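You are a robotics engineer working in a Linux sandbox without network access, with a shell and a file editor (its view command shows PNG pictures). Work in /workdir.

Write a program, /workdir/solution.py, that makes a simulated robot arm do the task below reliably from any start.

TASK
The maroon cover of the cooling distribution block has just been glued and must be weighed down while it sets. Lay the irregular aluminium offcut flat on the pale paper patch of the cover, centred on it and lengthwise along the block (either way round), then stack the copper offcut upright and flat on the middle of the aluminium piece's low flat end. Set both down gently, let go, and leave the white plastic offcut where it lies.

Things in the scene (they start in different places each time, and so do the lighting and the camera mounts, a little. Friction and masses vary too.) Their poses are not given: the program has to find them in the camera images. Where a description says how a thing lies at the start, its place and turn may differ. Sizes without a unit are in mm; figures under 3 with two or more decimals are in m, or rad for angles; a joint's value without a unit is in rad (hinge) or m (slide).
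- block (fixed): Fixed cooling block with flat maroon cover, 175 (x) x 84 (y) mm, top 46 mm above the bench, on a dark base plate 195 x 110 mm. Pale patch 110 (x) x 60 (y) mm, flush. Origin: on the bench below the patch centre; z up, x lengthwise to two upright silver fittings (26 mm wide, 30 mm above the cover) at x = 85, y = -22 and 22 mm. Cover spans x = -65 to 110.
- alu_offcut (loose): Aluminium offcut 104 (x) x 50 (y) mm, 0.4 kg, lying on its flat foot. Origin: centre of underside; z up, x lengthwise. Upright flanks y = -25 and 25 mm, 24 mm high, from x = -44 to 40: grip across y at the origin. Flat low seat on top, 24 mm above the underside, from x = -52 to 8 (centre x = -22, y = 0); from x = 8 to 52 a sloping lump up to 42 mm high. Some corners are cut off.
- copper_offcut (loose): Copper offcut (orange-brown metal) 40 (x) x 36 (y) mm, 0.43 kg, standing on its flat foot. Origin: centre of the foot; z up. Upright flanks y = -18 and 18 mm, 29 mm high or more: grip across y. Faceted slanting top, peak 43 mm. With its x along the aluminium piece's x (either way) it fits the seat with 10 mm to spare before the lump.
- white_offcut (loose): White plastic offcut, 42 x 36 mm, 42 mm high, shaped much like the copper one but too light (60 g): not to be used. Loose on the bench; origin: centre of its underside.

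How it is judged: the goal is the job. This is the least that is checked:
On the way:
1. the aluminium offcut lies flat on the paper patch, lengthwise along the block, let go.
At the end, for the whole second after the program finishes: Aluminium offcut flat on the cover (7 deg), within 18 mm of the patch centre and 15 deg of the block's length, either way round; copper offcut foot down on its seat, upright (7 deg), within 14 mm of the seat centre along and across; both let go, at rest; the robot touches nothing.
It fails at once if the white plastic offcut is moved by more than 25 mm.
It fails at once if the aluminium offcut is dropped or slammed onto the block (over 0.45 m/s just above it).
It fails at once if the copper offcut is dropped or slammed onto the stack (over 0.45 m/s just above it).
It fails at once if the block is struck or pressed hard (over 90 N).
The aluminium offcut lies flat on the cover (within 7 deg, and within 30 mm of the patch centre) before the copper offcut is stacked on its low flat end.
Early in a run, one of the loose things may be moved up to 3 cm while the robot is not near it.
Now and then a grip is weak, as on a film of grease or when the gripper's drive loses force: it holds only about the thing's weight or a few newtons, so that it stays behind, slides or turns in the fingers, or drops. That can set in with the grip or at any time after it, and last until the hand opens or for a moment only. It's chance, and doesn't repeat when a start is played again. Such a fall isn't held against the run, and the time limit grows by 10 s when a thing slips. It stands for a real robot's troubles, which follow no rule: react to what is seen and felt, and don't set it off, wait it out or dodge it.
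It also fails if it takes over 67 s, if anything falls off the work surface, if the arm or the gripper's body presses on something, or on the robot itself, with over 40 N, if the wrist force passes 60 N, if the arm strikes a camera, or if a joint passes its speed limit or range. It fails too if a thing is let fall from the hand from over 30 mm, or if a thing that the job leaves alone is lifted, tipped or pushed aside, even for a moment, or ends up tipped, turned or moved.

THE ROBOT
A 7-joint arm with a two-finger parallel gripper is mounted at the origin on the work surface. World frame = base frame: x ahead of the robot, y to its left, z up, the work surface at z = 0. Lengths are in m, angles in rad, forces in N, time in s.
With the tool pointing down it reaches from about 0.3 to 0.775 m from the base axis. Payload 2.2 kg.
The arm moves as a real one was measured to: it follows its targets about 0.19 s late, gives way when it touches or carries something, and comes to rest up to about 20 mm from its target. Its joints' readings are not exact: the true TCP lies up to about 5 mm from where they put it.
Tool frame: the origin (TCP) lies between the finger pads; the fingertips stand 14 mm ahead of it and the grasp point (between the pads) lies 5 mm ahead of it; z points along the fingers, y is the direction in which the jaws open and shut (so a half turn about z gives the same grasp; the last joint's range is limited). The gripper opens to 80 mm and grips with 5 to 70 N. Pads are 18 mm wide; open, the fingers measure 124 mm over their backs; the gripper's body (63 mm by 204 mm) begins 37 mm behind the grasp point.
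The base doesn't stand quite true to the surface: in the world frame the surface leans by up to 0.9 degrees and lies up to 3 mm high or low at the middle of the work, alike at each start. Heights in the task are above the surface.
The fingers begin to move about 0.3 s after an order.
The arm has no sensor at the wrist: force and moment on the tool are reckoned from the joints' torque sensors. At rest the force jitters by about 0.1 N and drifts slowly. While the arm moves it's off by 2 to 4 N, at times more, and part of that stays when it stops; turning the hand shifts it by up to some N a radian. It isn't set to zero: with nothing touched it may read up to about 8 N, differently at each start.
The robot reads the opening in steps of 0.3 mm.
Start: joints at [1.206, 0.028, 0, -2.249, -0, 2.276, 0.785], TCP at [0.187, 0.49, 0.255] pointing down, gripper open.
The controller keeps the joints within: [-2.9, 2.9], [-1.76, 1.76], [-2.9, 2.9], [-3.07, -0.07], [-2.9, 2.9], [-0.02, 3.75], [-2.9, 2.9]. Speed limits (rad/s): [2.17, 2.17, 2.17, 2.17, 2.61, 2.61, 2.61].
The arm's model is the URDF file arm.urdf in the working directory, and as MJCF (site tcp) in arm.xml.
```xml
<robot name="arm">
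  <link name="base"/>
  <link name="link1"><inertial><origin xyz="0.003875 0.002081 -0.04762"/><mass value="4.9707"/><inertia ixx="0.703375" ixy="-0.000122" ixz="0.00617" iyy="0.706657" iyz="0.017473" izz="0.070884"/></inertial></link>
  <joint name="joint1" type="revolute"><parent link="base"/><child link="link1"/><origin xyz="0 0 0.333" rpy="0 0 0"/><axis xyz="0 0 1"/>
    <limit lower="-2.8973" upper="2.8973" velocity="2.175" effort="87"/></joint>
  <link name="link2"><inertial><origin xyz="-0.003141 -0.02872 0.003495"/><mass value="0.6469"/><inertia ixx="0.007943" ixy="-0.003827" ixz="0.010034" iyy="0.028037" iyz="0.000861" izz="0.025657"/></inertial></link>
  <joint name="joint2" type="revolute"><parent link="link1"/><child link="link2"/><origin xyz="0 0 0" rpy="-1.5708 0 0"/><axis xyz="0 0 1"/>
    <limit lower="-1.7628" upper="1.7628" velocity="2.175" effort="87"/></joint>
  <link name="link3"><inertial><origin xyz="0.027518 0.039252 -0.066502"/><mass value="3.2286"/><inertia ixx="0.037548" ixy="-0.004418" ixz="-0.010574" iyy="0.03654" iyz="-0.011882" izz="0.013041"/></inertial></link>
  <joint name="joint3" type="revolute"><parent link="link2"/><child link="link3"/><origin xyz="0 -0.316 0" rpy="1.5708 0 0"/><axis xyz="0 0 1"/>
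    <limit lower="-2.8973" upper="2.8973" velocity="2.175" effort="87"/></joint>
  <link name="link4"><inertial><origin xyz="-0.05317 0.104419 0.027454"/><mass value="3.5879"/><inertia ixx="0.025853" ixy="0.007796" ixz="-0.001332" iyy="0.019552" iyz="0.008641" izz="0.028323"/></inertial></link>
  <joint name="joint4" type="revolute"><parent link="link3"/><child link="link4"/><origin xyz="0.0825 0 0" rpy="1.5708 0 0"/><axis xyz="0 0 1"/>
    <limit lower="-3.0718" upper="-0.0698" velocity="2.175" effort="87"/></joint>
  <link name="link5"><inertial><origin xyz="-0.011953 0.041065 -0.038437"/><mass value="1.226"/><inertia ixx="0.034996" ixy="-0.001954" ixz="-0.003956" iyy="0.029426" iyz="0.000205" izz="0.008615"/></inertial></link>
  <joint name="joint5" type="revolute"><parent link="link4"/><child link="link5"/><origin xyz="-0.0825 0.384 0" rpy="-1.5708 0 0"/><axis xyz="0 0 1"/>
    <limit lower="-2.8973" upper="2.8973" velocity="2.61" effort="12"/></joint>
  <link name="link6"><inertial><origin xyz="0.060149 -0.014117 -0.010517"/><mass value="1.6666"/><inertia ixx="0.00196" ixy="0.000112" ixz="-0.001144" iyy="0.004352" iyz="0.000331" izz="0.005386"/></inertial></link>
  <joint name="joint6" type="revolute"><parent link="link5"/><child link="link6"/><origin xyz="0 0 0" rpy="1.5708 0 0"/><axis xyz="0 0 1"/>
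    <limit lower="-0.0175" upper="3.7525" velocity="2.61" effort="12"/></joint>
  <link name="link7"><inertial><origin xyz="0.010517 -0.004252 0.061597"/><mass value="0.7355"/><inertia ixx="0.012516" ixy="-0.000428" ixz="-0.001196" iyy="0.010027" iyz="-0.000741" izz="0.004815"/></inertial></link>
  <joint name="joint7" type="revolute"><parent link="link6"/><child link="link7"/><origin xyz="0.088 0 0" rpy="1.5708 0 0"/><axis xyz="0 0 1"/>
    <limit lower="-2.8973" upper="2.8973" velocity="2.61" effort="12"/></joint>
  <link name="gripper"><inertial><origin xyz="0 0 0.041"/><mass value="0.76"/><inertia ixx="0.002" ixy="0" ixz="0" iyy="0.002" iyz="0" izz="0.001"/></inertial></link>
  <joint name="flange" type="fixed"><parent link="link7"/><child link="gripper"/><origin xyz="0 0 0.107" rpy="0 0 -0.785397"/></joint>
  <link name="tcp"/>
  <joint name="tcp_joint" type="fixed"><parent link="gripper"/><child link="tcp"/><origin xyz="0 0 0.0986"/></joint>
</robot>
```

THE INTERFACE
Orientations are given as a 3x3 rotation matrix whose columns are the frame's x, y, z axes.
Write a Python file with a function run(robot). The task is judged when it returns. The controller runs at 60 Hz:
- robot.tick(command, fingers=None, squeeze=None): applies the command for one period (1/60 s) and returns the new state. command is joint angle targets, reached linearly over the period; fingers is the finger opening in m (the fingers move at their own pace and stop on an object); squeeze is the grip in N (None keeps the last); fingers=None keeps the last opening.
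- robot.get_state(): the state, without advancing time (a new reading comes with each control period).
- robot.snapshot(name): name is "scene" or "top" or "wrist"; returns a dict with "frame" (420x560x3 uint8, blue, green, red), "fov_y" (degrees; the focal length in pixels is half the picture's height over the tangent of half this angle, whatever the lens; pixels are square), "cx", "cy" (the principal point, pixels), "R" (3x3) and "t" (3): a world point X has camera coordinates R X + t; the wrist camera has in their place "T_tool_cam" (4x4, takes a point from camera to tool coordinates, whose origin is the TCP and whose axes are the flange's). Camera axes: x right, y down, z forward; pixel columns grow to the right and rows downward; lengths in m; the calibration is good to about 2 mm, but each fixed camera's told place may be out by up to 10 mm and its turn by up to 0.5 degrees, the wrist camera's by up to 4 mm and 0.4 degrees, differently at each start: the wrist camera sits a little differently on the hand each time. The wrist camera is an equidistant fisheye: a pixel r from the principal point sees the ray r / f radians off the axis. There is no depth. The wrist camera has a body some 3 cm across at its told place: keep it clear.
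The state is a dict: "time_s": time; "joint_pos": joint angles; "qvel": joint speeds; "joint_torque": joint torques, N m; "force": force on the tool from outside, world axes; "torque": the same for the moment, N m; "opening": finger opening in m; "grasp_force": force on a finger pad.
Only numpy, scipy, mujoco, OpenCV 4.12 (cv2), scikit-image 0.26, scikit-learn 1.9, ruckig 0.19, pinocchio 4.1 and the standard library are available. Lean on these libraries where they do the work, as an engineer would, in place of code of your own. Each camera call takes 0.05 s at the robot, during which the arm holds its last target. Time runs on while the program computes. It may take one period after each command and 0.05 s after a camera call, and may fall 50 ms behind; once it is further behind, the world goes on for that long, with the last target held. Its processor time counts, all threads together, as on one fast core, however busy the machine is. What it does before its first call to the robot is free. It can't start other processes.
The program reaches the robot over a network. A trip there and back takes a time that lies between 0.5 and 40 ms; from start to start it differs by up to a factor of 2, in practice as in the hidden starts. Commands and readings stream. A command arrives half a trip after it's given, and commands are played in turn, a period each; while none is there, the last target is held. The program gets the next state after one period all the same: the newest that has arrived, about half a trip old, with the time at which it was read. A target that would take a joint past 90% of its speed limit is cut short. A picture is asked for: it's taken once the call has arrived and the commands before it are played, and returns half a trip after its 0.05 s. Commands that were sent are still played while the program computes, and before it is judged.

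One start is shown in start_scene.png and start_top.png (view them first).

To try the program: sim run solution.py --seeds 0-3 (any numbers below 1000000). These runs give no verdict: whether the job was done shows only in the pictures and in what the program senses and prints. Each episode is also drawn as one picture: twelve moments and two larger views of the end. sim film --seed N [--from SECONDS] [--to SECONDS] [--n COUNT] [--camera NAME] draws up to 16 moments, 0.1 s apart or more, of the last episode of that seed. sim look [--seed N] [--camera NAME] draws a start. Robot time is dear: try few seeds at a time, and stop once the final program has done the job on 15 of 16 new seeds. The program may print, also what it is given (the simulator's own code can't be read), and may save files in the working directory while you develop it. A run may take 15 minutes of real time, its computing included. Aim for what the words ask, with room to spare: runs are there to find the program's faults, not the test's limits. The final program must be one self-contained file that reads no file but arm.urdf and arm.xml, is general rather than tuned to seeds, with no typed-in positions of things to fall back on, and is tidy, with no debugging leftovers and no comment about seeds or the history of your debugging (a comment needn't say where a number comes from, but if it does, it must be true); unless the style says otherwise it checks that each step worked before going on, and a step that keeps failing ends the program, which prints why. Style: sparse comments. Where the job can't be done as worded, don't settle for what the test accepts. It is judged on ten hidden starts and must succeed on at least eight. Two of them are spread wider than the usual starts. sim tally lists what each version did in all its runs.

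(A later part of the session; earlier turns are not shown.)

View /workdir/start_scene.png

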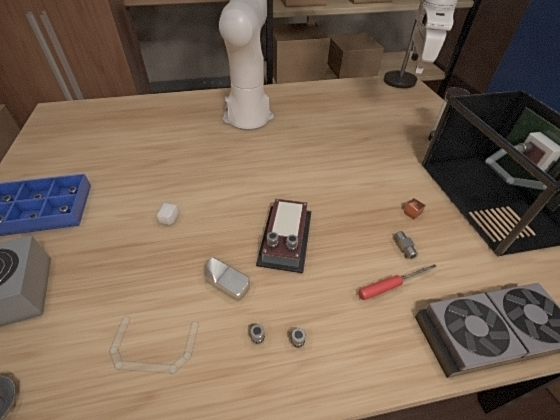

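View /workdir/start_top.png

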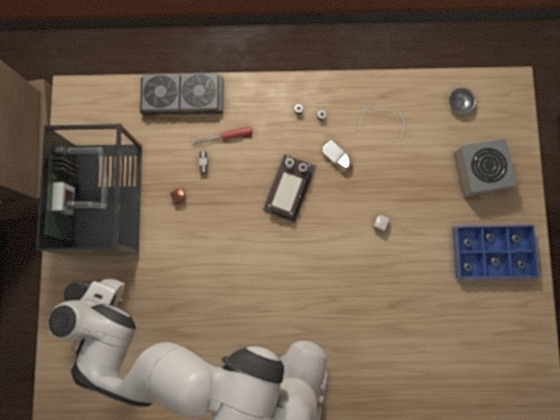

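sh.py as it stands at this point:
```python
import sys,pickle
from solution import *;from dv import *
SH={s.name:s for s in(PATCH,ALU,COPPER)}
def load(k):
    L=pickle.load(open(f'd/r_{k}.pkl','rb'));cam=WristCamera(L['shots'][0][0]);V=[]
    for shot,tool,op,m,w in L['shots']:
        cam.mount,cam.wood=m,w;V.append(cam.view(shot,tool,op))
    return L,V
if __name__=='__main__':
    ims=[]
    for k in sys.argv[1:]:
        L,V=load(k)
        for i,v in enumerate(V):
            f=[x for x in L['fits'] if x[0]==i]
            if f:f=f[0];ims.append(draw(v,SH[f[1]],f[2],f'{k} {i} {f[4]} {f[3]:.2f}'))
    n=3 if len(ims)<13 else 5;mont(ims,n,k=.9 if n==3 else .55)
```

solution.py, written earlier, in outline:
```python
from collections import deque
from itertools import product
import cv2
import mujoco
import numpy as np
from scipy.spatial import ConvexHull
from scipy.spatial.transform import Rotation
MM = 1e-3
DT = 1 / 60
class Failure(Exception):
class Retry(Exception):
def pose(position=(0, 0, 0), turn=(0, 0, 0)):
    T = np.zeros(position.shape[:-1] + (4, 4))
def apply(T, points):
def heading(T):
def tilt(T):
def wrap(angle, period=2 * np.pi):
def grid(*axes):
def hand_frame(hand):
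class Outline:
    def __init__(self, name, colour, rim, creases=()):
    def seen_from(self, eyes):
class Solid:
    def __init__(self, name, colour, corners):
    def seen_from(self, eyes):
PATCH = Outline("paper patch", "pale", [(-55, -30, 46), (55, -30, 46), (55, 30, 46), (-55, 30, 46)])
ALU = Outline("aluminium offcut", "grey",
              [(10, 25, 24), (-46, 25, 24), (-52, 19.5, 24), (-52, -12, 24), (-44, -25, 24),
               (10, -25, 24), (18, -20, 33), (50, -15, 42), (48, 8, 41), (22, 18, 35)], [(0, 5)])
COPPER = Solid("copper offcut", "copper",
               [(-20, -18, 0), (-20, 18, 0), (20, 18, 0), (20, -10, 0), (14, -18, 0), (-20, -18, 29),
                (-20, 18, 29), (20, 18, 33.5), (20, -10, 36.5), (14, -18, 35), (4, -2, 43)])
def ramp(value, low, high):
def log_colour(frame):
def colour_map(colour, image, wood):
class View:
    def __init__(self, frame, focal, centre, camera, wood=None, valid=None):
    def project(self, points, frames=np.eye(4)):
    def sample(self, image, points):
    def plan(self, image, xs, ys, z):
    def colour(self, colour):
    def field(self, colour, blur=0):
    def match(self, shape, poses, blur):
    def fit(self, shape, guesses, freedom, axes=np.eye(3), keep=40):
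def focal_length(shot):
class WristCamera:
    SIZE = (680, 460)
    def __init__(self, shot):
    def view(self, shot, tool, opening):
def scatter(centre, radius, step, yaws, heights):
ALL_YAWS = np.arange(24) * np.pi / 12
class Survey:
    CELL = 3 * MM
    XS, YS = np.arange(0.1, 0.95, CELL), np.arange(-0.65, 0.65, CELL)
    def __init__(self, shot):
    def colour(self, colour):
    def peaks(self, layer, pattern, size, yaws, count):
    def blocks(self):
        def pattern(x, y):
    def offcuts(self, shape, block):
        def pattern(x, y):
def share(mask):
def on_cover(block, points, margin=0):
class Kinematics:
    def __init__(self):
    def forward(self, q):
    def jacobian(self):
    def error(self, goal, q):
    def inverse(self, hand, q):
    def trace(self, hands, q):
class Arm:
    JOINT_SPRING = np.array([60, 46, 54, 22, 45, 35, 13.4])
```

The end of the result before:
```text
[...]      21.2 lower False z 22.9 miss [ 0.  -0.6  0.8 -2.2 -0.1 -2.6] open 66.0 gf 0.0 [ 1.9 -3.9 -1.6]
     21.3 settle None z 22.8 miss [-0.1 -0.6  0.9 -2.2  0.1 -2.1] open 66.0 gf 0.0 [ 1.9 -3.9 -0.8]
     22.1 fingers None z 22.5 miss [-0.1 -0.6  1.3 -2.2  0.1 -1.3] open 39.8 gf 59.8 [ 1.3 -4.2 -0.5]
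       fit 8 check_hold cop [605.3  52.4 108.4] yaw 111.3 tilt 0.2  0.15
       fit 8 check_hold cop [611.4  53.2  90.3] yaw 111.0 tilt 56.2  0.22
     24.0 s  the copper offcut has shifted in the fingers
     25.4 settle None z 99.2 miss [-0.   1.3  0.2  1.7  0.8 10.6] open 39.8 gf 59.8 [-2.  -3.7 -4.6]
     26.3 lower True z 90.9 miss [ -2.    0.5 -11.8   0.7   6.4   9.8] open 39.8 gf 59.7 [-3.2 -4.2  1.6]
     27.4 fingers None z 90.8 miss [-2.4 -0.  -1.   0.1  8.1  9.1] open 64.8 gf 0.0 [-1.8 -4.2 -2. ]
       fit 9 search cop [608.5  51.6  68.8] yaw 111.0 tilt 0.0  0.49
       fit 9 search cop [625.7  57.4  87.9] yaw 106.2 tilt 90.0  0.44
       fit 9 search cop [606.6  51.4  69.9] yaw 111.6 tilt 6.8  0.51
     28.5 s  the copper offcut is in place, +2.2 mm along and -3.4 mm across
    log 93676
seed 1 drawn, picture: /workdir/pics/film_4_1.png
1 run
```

```bash
cd /workdir; python3 sh.py 93676
```

View /workdir/m.png

View /workdir/pics/film_4_1.png

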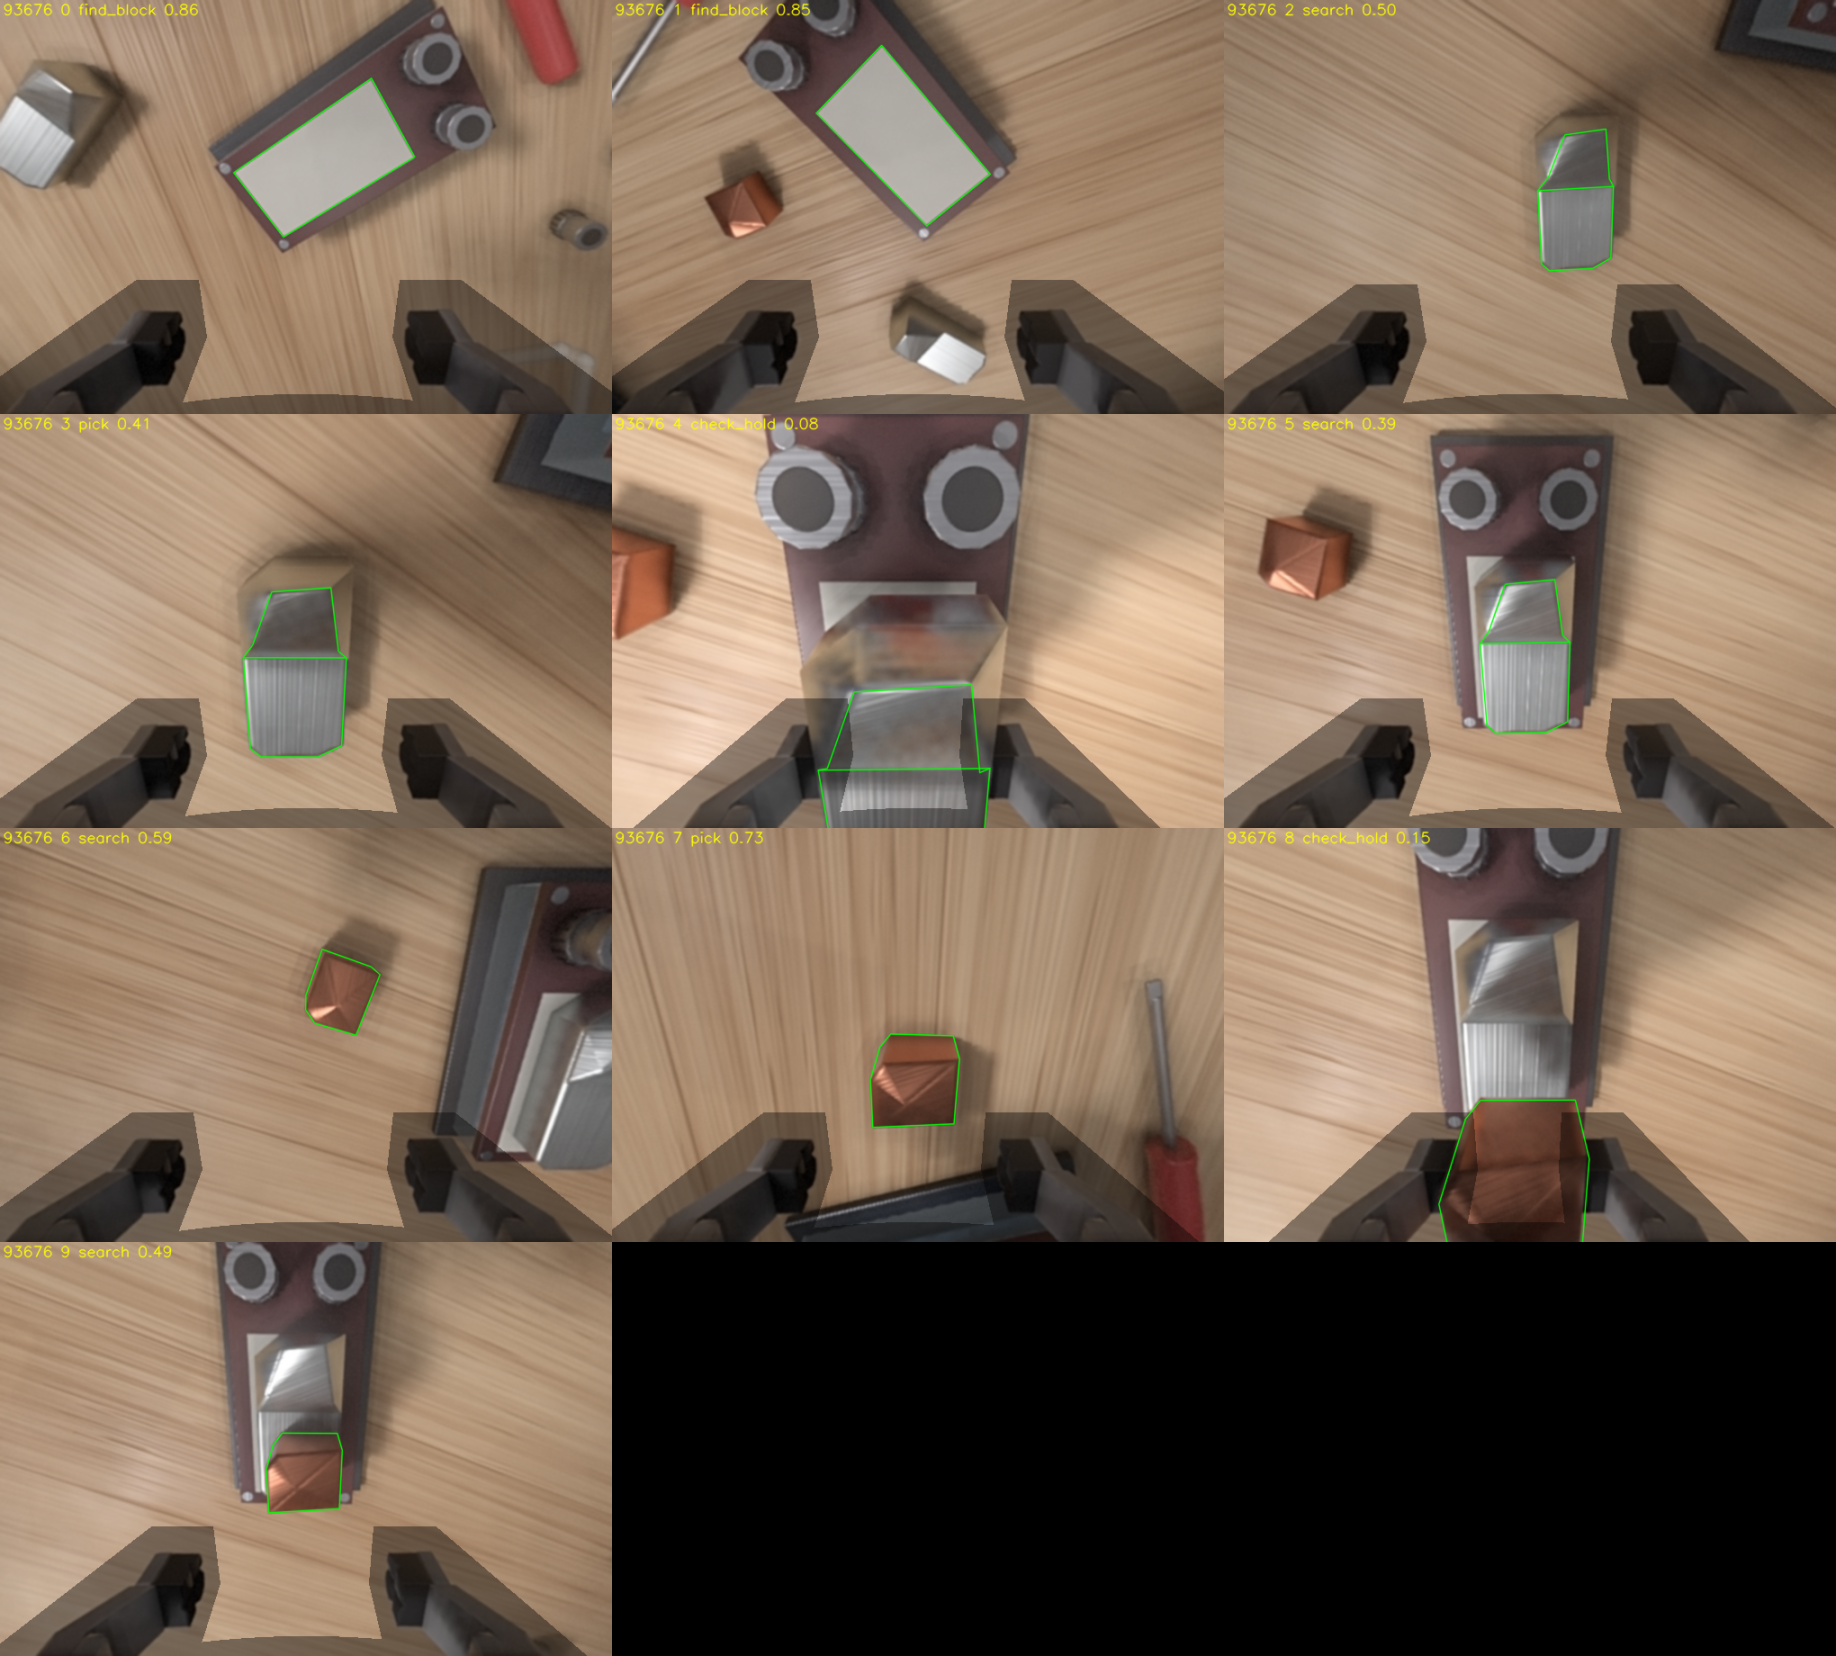

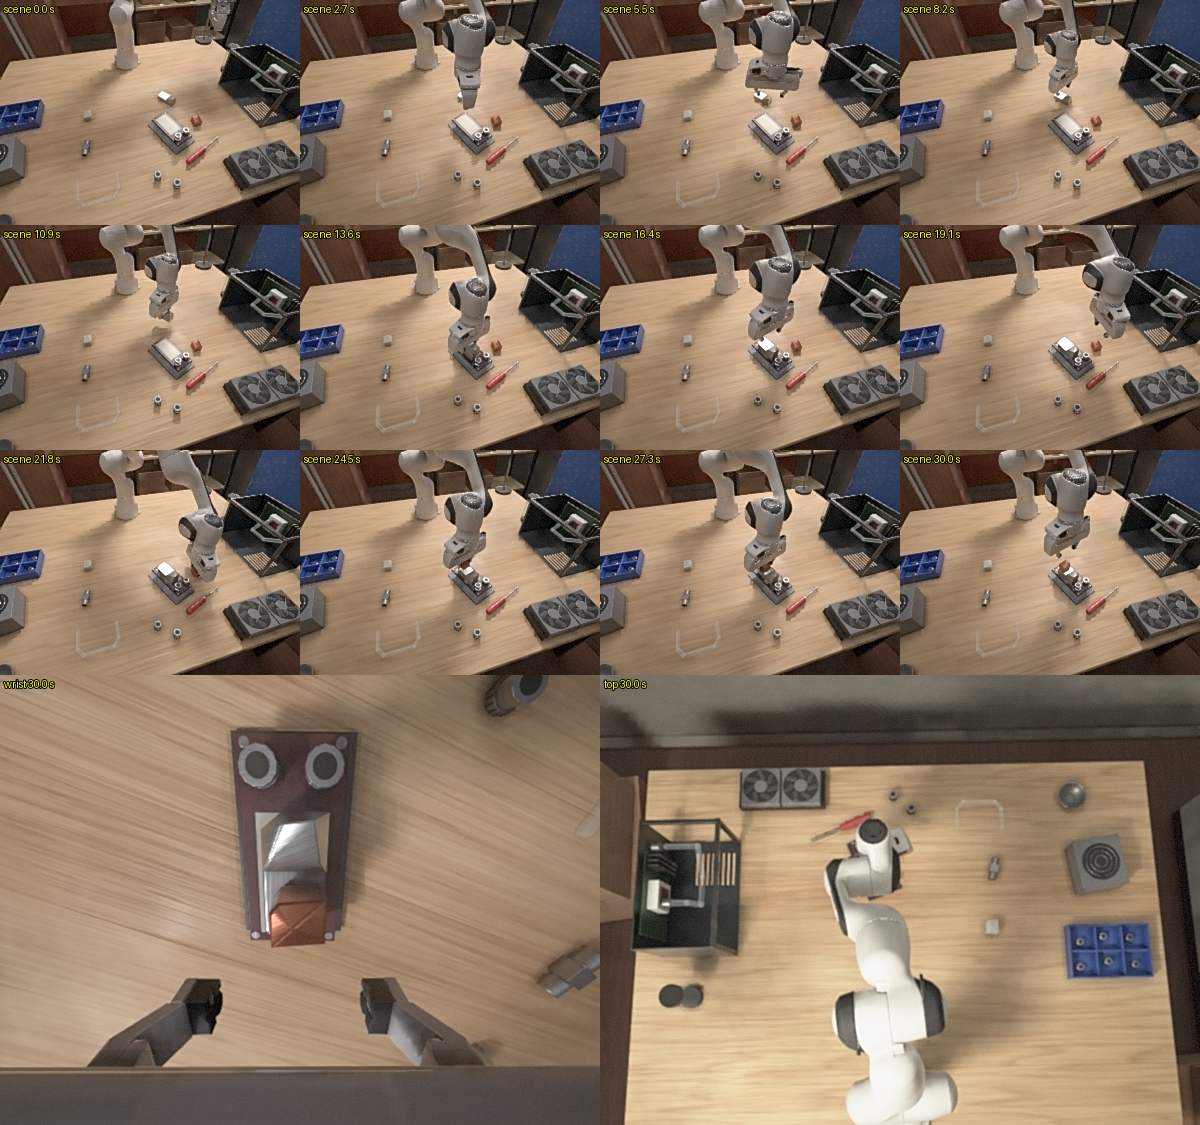

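```bash
cd /workdir; cat > tr.py <<'E'
import sys,pickle
from solution import *
np.set_printoptions(precision=1,suppress=True,linewidth=170)
L=pickle.load(open(f'd/r_{sys.argv[1]}.pkl','rb'));K=Kinematics()
for h,s,t in L['ticks'][::int(sys.argv[4])]:
    if float(sys.argv[2])<s['time_s']<float(sys.argv[3]):
        T=K.forward(s['joint_pos']);print('%.2f'%s['time_s'],T[:3,3]*1e3,(h[:3]-T[:3,3])*1e3,s['force'],'My %.2f open %.1f gf %.1f'%(s['torque']@T[:3,1],s['opening']*1e3,s['grasp_force']))
E
python3 tr.py 93676 9.5 15.5 6; echo; python3 tr.py 93676 23.8 28 6
cat > v5.py <<'E'
from sh import *
L,V=load(93676)
for i in(0,1):
  for sh in ALU,COPPER:
    for z in 0,.046:
        T,s=V[i].fit(sh,scatter(np.array([.62,.06]),.1,.005,ALL_YAWS,[z]),LEVEL);print(i,sh.name,z,T[:3,3].round(3),round(s,2))
for i in(8,9):
    T,s=V[i].fit(ALU,scatter(np.array([.62,.06]),.03,.005,ALL_YAWS,[.0423]),(1,1,0,0,0,1));print(i,T[:3,3].round(4),np.degrees(heading(T)),round(s,2))
E
python3 v5.py
```

```text
9.57 [413.8 118.   14.8] [-0.5  0.2  1.5] [-1.9 -4.  -0.2] My -0.11 open 76.2 gf 0.0
9.68 [413.8 118.   14.8] [-0.5  0.2  1.5] [-1.8 -3.9 -0.2] My -0.13 open 76.2 gf 0.0
9.78 [413.8 118.   14.8] [-0.5  0.2  1.5] [-2.  -4.  -0.1] My -0.12 open 76.2 gf 0.0
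9.88 [413.8 118.   14.8] [-0.5  0.2  1.5] [-2.  -3.9 -0.1] My -0.10 open 76.2 gf 0.0
9.97 [413.8 118.   14.8] [-0.5  0.2  1.5] [-2.  -4.  -0.2] My -0.12 open 70.5 gf 0.0
10.07 [413.8 118.   14.8] [-0.5  0.2  1.5] [-2.  -4.1 -0.2] My -0.12 open 61.0 gf 0.0
10.18 [413.8 118.1  14.8] [-0.4  0.1  1.5] [-2.6 -4.3 -0.1] My -0.19 open 51.2 gf 0.0
10.28 [413.8 118.2  14.8] [-0.4 -0.   1.5] [-2.1 -4.3  0.2] My -0.22 open 49.6 gf 60.0
10.38 [413.8 118.2  14.8] [-0.4 -0.   1.9] [-2.1 -4.3  0.3] My -0.21 open 49.6 gf 60.0
10.47 [413.9 118.3  14.9] [-0.6 -0.1  8.9] [-2.1 -4.1 -3. ] My -0.18 open 49.6 gf 60.0
10.57 [415.1 118.6  18.4] [-1.8 -0.4 22.8] [-1.9 -4.  -8.2] My -0.26 open 49.6 gf 60.0
10.68 [416.5 119.   32. ] [-3.1 -0.8 31.4] [-1.7 -4.4 -8.4] My -0.33 open 49.6 gf 60.0
10.78 [417.2 119.2  53.2] [-3.8 -1.  27.9] [-1.5 -4.6 -6.1] My -0.27 open 49.6 gf 60.0
10.88 [417.1 119.2  73.9] [-1.8 -1.5 14.5] [-0.2 -3.8 -4.7] My -0.26 open 49.6 gf 60.0
10.97 [417.  119.1  86.2] [ 6.1 -3.3  2.6] [-1.8 -3.5 -4.6] My -0.37 open 49.6 gf 60.0
11.07 [421.3 117.6  89. ] [17.2 -5.6 -0.3] [-3.  -3.  -6.4] My -0.40 open 49.6 gf 60.0
11.18 [433.5 113.9  89.8] [28.  -7.6 -1.1] [-3.6 -3.6 -5.6] My -0.38 open 49.6 gf 60.0
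11.28 [454.  108.4  90.7] [36.  -9.1 -1.9] [-4.2 -4.5 -6.2] My -0.42 open 49.6 gf 60.0
11.38 [481.5 101.7  91.3] [ 40.2 -10.2  -2.5] [-2.5 -3.7 -5.8] My -0.33 open 49.6 gf 60.0
11.47 [513.1  94.4  91.6] [ 40.2 -10.8  -2.8] [-2.2 -4.9 -5.6] My -0.26 open 49.6 gf 60.0
11.57 [545.5  86.9  91.4] [ 35.9 -10.2  -2.7] [-2.  -4.1 -6.3] My -0.23 open 49.6 gf 60.0
11.68 [575.6  79.6  90.9] [28.2 -8.5 -2.2] [-2.1 -4.8 -6.6] My -0.21 open 49.6 gf 60.0
11.78 [600.2  73.2  90.2] [18.4 -5.7 -1.5] [-2.1 -4.2 -7. ] My -0.20 open 49.6 gf 60.0
11.88 [617.5  68.3  89.5] [ 8.4 -2.6 -0.8] [-1.8 -5.3 -6.3] My -0.14 open 49.6 gf 60.0
11.97 [626.9  65.3  88.9] [ 0.6  0.  -0.2] [-1.7 -5.  -5.9] My -0.13 open 49.6 gf 60.0
12.07 [629.7  64.1  88.5] [-2.2  1.2  0.2] [-2.3 -5.  -5.8] My -0.20 open 49.6 gf 60.0
12.18 [629.6  63.9  88.3] [-2.   1.4  0.4] [-2.9 -4.9 -5.7] My -0.26 open 49.6 gf 60.0
12.45 [629.3  63.8  88.2] [-1.8  1.5  0.5] [-2.7 -4.9 -5.4] My -0.23 open 49.6 gf 60.0
12.55 [629.3  63.8  88.2] [-1.8  1.5 -4.7] [-2.7 -4.8 -5.4] My -0.23 open 49.6 gf 60.0
12.65 [628.4  63.7  85.1] [-0.9  1.6 -4.4] [-2.5 -4.4 -3.7] My -0.16 open 49.6 gf 60.0
12.75 [627.7  63.7  80. ] [-0.2  1.6  0.7] [-2.9 -4.6 -5.9] My -0.14 open 49.6 gf 60.0
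12.85 [627.7  63.7  79.9] [-0.2  1.6  0.8] [-2.6 -4.4 -4.4] My -0.14 open 49.6 gf 60.0
12.95 [627.7  63.7  79.8] [-0.2  1.6  0.9] [-2.8 -4.5 -4.3] My -0.13 open 49.6 gf 60.0
13.05 [627.8  63.7  79.8] [-0.3  1.6  0.8] [-2.8 -4.6 -4.4] My -0.13 open 49.6 gf 60.0
13.15 [628.   63.8  79.9] [-0.4  1.5  0.8] [-2.9 -4.7 -4.5] My -0.13 open 49.6 gf 60.0
13.25 [628.1  64.   80. ] [-0.6  1.3  0.7] [-2.8 -4.6 -4.4] My -0.15 open 49.6 gf 60.0
13.35 [628.3  64.3  80.1] [-0.7  1.  -0. ] [-2.7 -4.6 -4.5] My -0.14 open 49.6 gf 60.0
13.45 [628.3  64.6  79.9] [-0.8  0.7 -2.4] [-2.7 -4.8 -3.7] My -0.13 open 49.6 gf 60.0
13.55 [628.1  64.8  78. ] [-0.6  0.5 -2.9] [-2.4 -4.3 -4.4] My -0.12 open 49.6 gf 60.0
13.65 [628.   64.9  75.8] [-0.4  0.4 -3.2] [-2.3 -4.5 -4.4] My -0.13 open 49.6 gf 60.0
13.75 [627.8  64.9  73.5] [-0.2  0.4 -3.4] [-2.4 -4.1 -4.5] My -0.15 open 49.6 gf 60.0
13.85 [627.6  64.9  71. ] [-0.   0.5 -3.5] [-2.2 -3.8 -4.9] My -0.17 open 49.6 gf 60.0
13.95 [627.3  64.8  68.5] [ 0.2  0.5 -3.5] [-2.5 -3.9 -5.2] My -0.19 open 49.6 gf 60.0
14.05 [627.1  64.8  65.9] [ 0.5  0.5 -3.4] [-2.2 -3.8 -4.9] My -0.15 open 49.6 gf 60.0
14.15 [626.8  64.8  63.4] [ 0.8  0.5 -3.4] [-2.3 -3.8 -4.9] My -0.17 open 49.6 gf 60.0
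14.25 [626.8  64.9  61.5] [ 0.8  0.5 -4. ] [-2.2 -3.2 -3.5] My -0.11 open 49.6 gf 60.0
14.35 [627.2  64.9  61.5] [ 0.4  0.4 -3.8] [-3.  -3.7 -1.9] My -0.39 open 49.6 gf 60.0
14.45 [627.3  64.9  61.6] [ 0.2  0.4 -1.1] [-2.3 -3.7 -4.2] My -0.18 open 49.6 gf 60.0
14.55 [626.9  64.9  61.3] [ 0.6  0.4 -0.8] [-1.6 -3.3  1.8] My -0.06 open 49.6 gf 60.0
14.65 [627.   64.9  61.4] [ 0.6  0.4 -0.9] [-1.8 -3.5 -1. ] My -0.18 open 49.6 gf 60.0
14.75 [627.   64.9  61.4] [ 0.6  0.4 -0.9] [-1.7 -3.5 -1.1] My -0.18 open 49.6 gf 60.0
14.85 [627.   65.   61.4] [ 0.6  0.4 -0.9] [-2.5 -3.5 -1.1] My -0.17 open 51.2 gf 0.0
14.95 [627.   65.   61.4] [ 0.6  0.3 -0.9] [-2.5 -3.5 -1.1] My -0.19 open 59.7 gf 0.0
15.05 [627.   65.   61.4] [ 0.6  0.3 -0.9] [-2.6 -3.4 -1.1] My -0.18 open 69.5 gf 0.0
15.15 [626.9  65.   61.4] [ 0.6  0.3 -0.8] [-2.5 -3.6 -1.2] My -0.17 open 75.2 gf 0.0
15.25 [626.9  65.   61.4] [0.6 0.3 2.8] [-2.4 -3.5 -1.2] My -0.17 open 75.8 gf 0.0
15.35 [627.7  65.1  63.2] [-0.2  0.3 15. ] [-2.6 -3.9 -3.2] My -0.27 open 75.8 gf 0.0
15.45 [630.1  65.3  74. ] [-2.5  0.  26.7] [-2.2 -4.2 -3.8] My -0.26 open 76.2 gf 0.0

23.84 [605.6  53.9 127.1] [ 0.2  0.3 -1.7] [-1.6 -3.1 -5.2] My -0.18 open 39.8 gf 59.8
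23.94 [605.5  53.6 127. ] [ 0.2  0.6 -1.6] [-1.4 -3.1 -5.4] My -0.18 open 39.8 gf 59.8
24.23 [605.4  52.9 126.8] [ 0.3  1.3 -4.9] [-1.8 -3.1 -5.3] My -0.19 open 39.8 gf 59.8
24.33 [604.9  52.8 125.4] [  0.9   1.4 -15.7] [-1.7 -3.4 -2.6] My -0.17 open 39.8 gf 59.8
24.43 [604.1  52.7 115.3] [  1.7   1.5 -15.1] [-2.8 -3.7 -4.3] My -0.17 open 39.8 gf 59.8
24.53 [604.   52.7 103.7] [ 1.7  1.5 -4.4] [-2.2 -3.7 -6.7] My -0.16 open 39.8 gf 59.8
24.63 [604.3  52.7 100.5] [ 1.4  1.5 -1.2] [-1.7 -3.8 -4.5] My -0.13 open 39.8 gf 59.8
24.73 [604.3  52.7 100.3] [ 1.5  1.5 -0.9] [-1.9 -3.7 -4.6] My -0.14 open 39.8 gf 59.8
24.83 [604.2  52.7  99.8] [ 1.5  1.5 -0.5] [-2.  -3.8 -4.6] My -0.14 open 39.8 gf 59.8
24.93 [604.2  52.7  99.4] [ 1.5  1.5 -0.1] [-1.8 -3.8 -4.6] My -0.14 open 39.8 gf 59.8
25.03 [604.4  52.7  99.1] [1.4 1.5 0.2] [-1.8 -3.9 -4.6] My -0.14 open 39.8 gf 59.8
25.13 [604.7  52.8  99. ] [1.1 1.4 0.3] [-1.9 -3.7 -4.6] My -0.15 open 39.8 gf 59.8
25.23 [605.1  52.8  99. ] [0.7 1.4 0.3] [-2.  -3.7 -4.6] My -0.15 open 39.8 gf 59.8
25.33 [605.5  52.9  99.1] [0.3 1.4 0.2] [-1.9 -3.7 -4.7] My -0.16 open 39.8 gf 59.8
25.43 [605.8  52.9  99.2] [-0.   1.3  0.2] [-2.  -3.7 -4.6] My -0.16 open 39.8 gf 59.8
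25.53 [606.   52.9  99.2] [-0.2  1.3 -1.8] [-2.  -3.7 -4.9] My -0.16 open 39.8 gf 59.8
25.63 [605.9  52.9  98.1] [-0.2  1.3 -3.2] [-2.  -3.9 -4.8] My -0.20 open 39.8 gf 59.8
25.73 [605.9  53.   95.6] [-0.1  1.3 -3.2] [-1.3 -3.7 -4.4] My -0.11 open 39.8 gf 59.8
25.83 [605.9  53.1  93.1] [-0.2  1.1 -3.2] [-1.5 -3.4 -4.2] My -0.12 open 39.8 gf 59.8
25.93 [606.1  53.3  90.9] [-0.3  1.  -3.5] [-5.8 -3.8  8. ] My -0.86 open 39.8 gf 59.7
26.03 [606.9  53.4  91. ] [-1.2  0.8 -6.1] [-2.4 -4.  -0.7] My -0.29 open 39.8 gf 59.8
26.13 [607.3  53.6  90.9] [-1.6  0.7 -8.5] [-2.9 -4.2 -0.6] My -0.36 open 39.8 gf 59.8
26.23 [607.7  53.6  90.9] [ -1.9   0.6 -11. ] [-3.  -4.2  0.9] My -0.43 open 39.8 gf 59.7
26.33 [608.   53.8  90.8] [ -2.3   0.5 -11.6] [-3.2 -4.2  2.4] My -0.52 open 39.8 gf 59.7
26.43 [608.3  53.8  90.8] [-2.5  0.4 -9.5] [-3.5 -4.8  6.1] My -0.54 open 39.8 gf 59.7
26.53 [608.3  53.8  90.9] [-2.6  0.4 -5.8] [-2.8 -4.3  1.3] My -0.38 open 39.8 gf 59.7
26.63 [608.3  53.8  90.9] [-2.6  0.4 -2.5] [-2.5 -4.3  0. ] My -0.30 open 39.8 gf 59.7
26.73 [608.3  53.8  90.9] [-2.6  0.4 -1.1] [-2.2 -4.4 -0.1] My -0.30 open 39.8 gf 59.7
26.83 [608.3  53.8  90.9] [-2.6  0.4 -1. ] [-2.1 -4.4 -0.1] My -0.25 open 39.8 gf 59.7
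26.93 [608.3  53.8  90.9] [-2.6  0.4 -1.1] [-1.9 -4.5 -0.7] My -0.24 open 39.8 gf 59.7
27.03 [608.3  53.8  90.9] [-2.6  0.4 -1.1] [-1.9 -4.4 -0.6] My -0.23 open 39.8 gf 59.7
27.13 [608.3  53.8  90.9] [-2.6  0.4 -1.1] [-2.3 -3.9 -0.2] My -0.26 open 39.8 gf 27.0
27.23 [608.2  54.1  90.9] [-2.4  0.1 -1. ] [-1.8 -4.3 -1.8] My -0.23 open 46.8 gf 0.0
27.33 [608.1  54.2  90.9] [-2.4 -0.  -1. ] [-1.9 -4.3 -1.9] My -0.25 open 56.2 gf 0.0
27.43 [608.1  54.3  90.8] [-2.4 -0.  -1. ] [-1.9 -4.3 -1.9] My -0.23 open 64.5 gf 0.0
27.53 [608.1  54.3  90.9] [-2.4 -0.   0.5] [-2.  -4.1 -2. ] My -0.25 open 65.7 gf 0.0
27.63 [608.2  54.3  91.2] [-2.5 -0.  10.5] [-1.9 -4.2 -3.1] My -0.27 open 66.0 gf 0.0
27.73 [609.1  54.4  97.7] [-3.4 -0.2 24.4] [-1.9 -3.9 -4.2] My -0.29 open 66.0 gf 0.0
27.83 [610.1  54.5 114.8] [-4.4 -0.3 31.3] [-1.7 -3.9 -3.6] My -0.29 open 66.0 gf 0.0
27.93 [610.   54.6 138. ] [-4.2 -0.4 27.2] [-2.1 -3.2 -2.7] My -0.32 open 66.0 gf 0.0
0 aluminium offcut 0 [0.6   0.03  0.018] 0.26
0 aluminium offcut 0.046 [0.623 0.066 0.043] 0.26
0 copper offcut 0 [ 0.712  0.116 -0.007] 0.27
0 copper offcut 0.046 [0.684 0.113 0.055] 0.25
1 aluminium offcut 0 [0.626 0.083 0.   ] 0.24
1 aluminium offcut 0.046 [0.626 0.066 0.05 ] 0.23
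1 copper offcut 0 [0.664 0.07  0.001] 0.2
1 copper offcut 0.046 [0.69  0.105 0.051] 0.3
8 [0.6266 0.0625 0.0423] 22.54093198974089 0.25
9 [0.6265 0.0619 0.0423] 21.05109026704568 0.27
```

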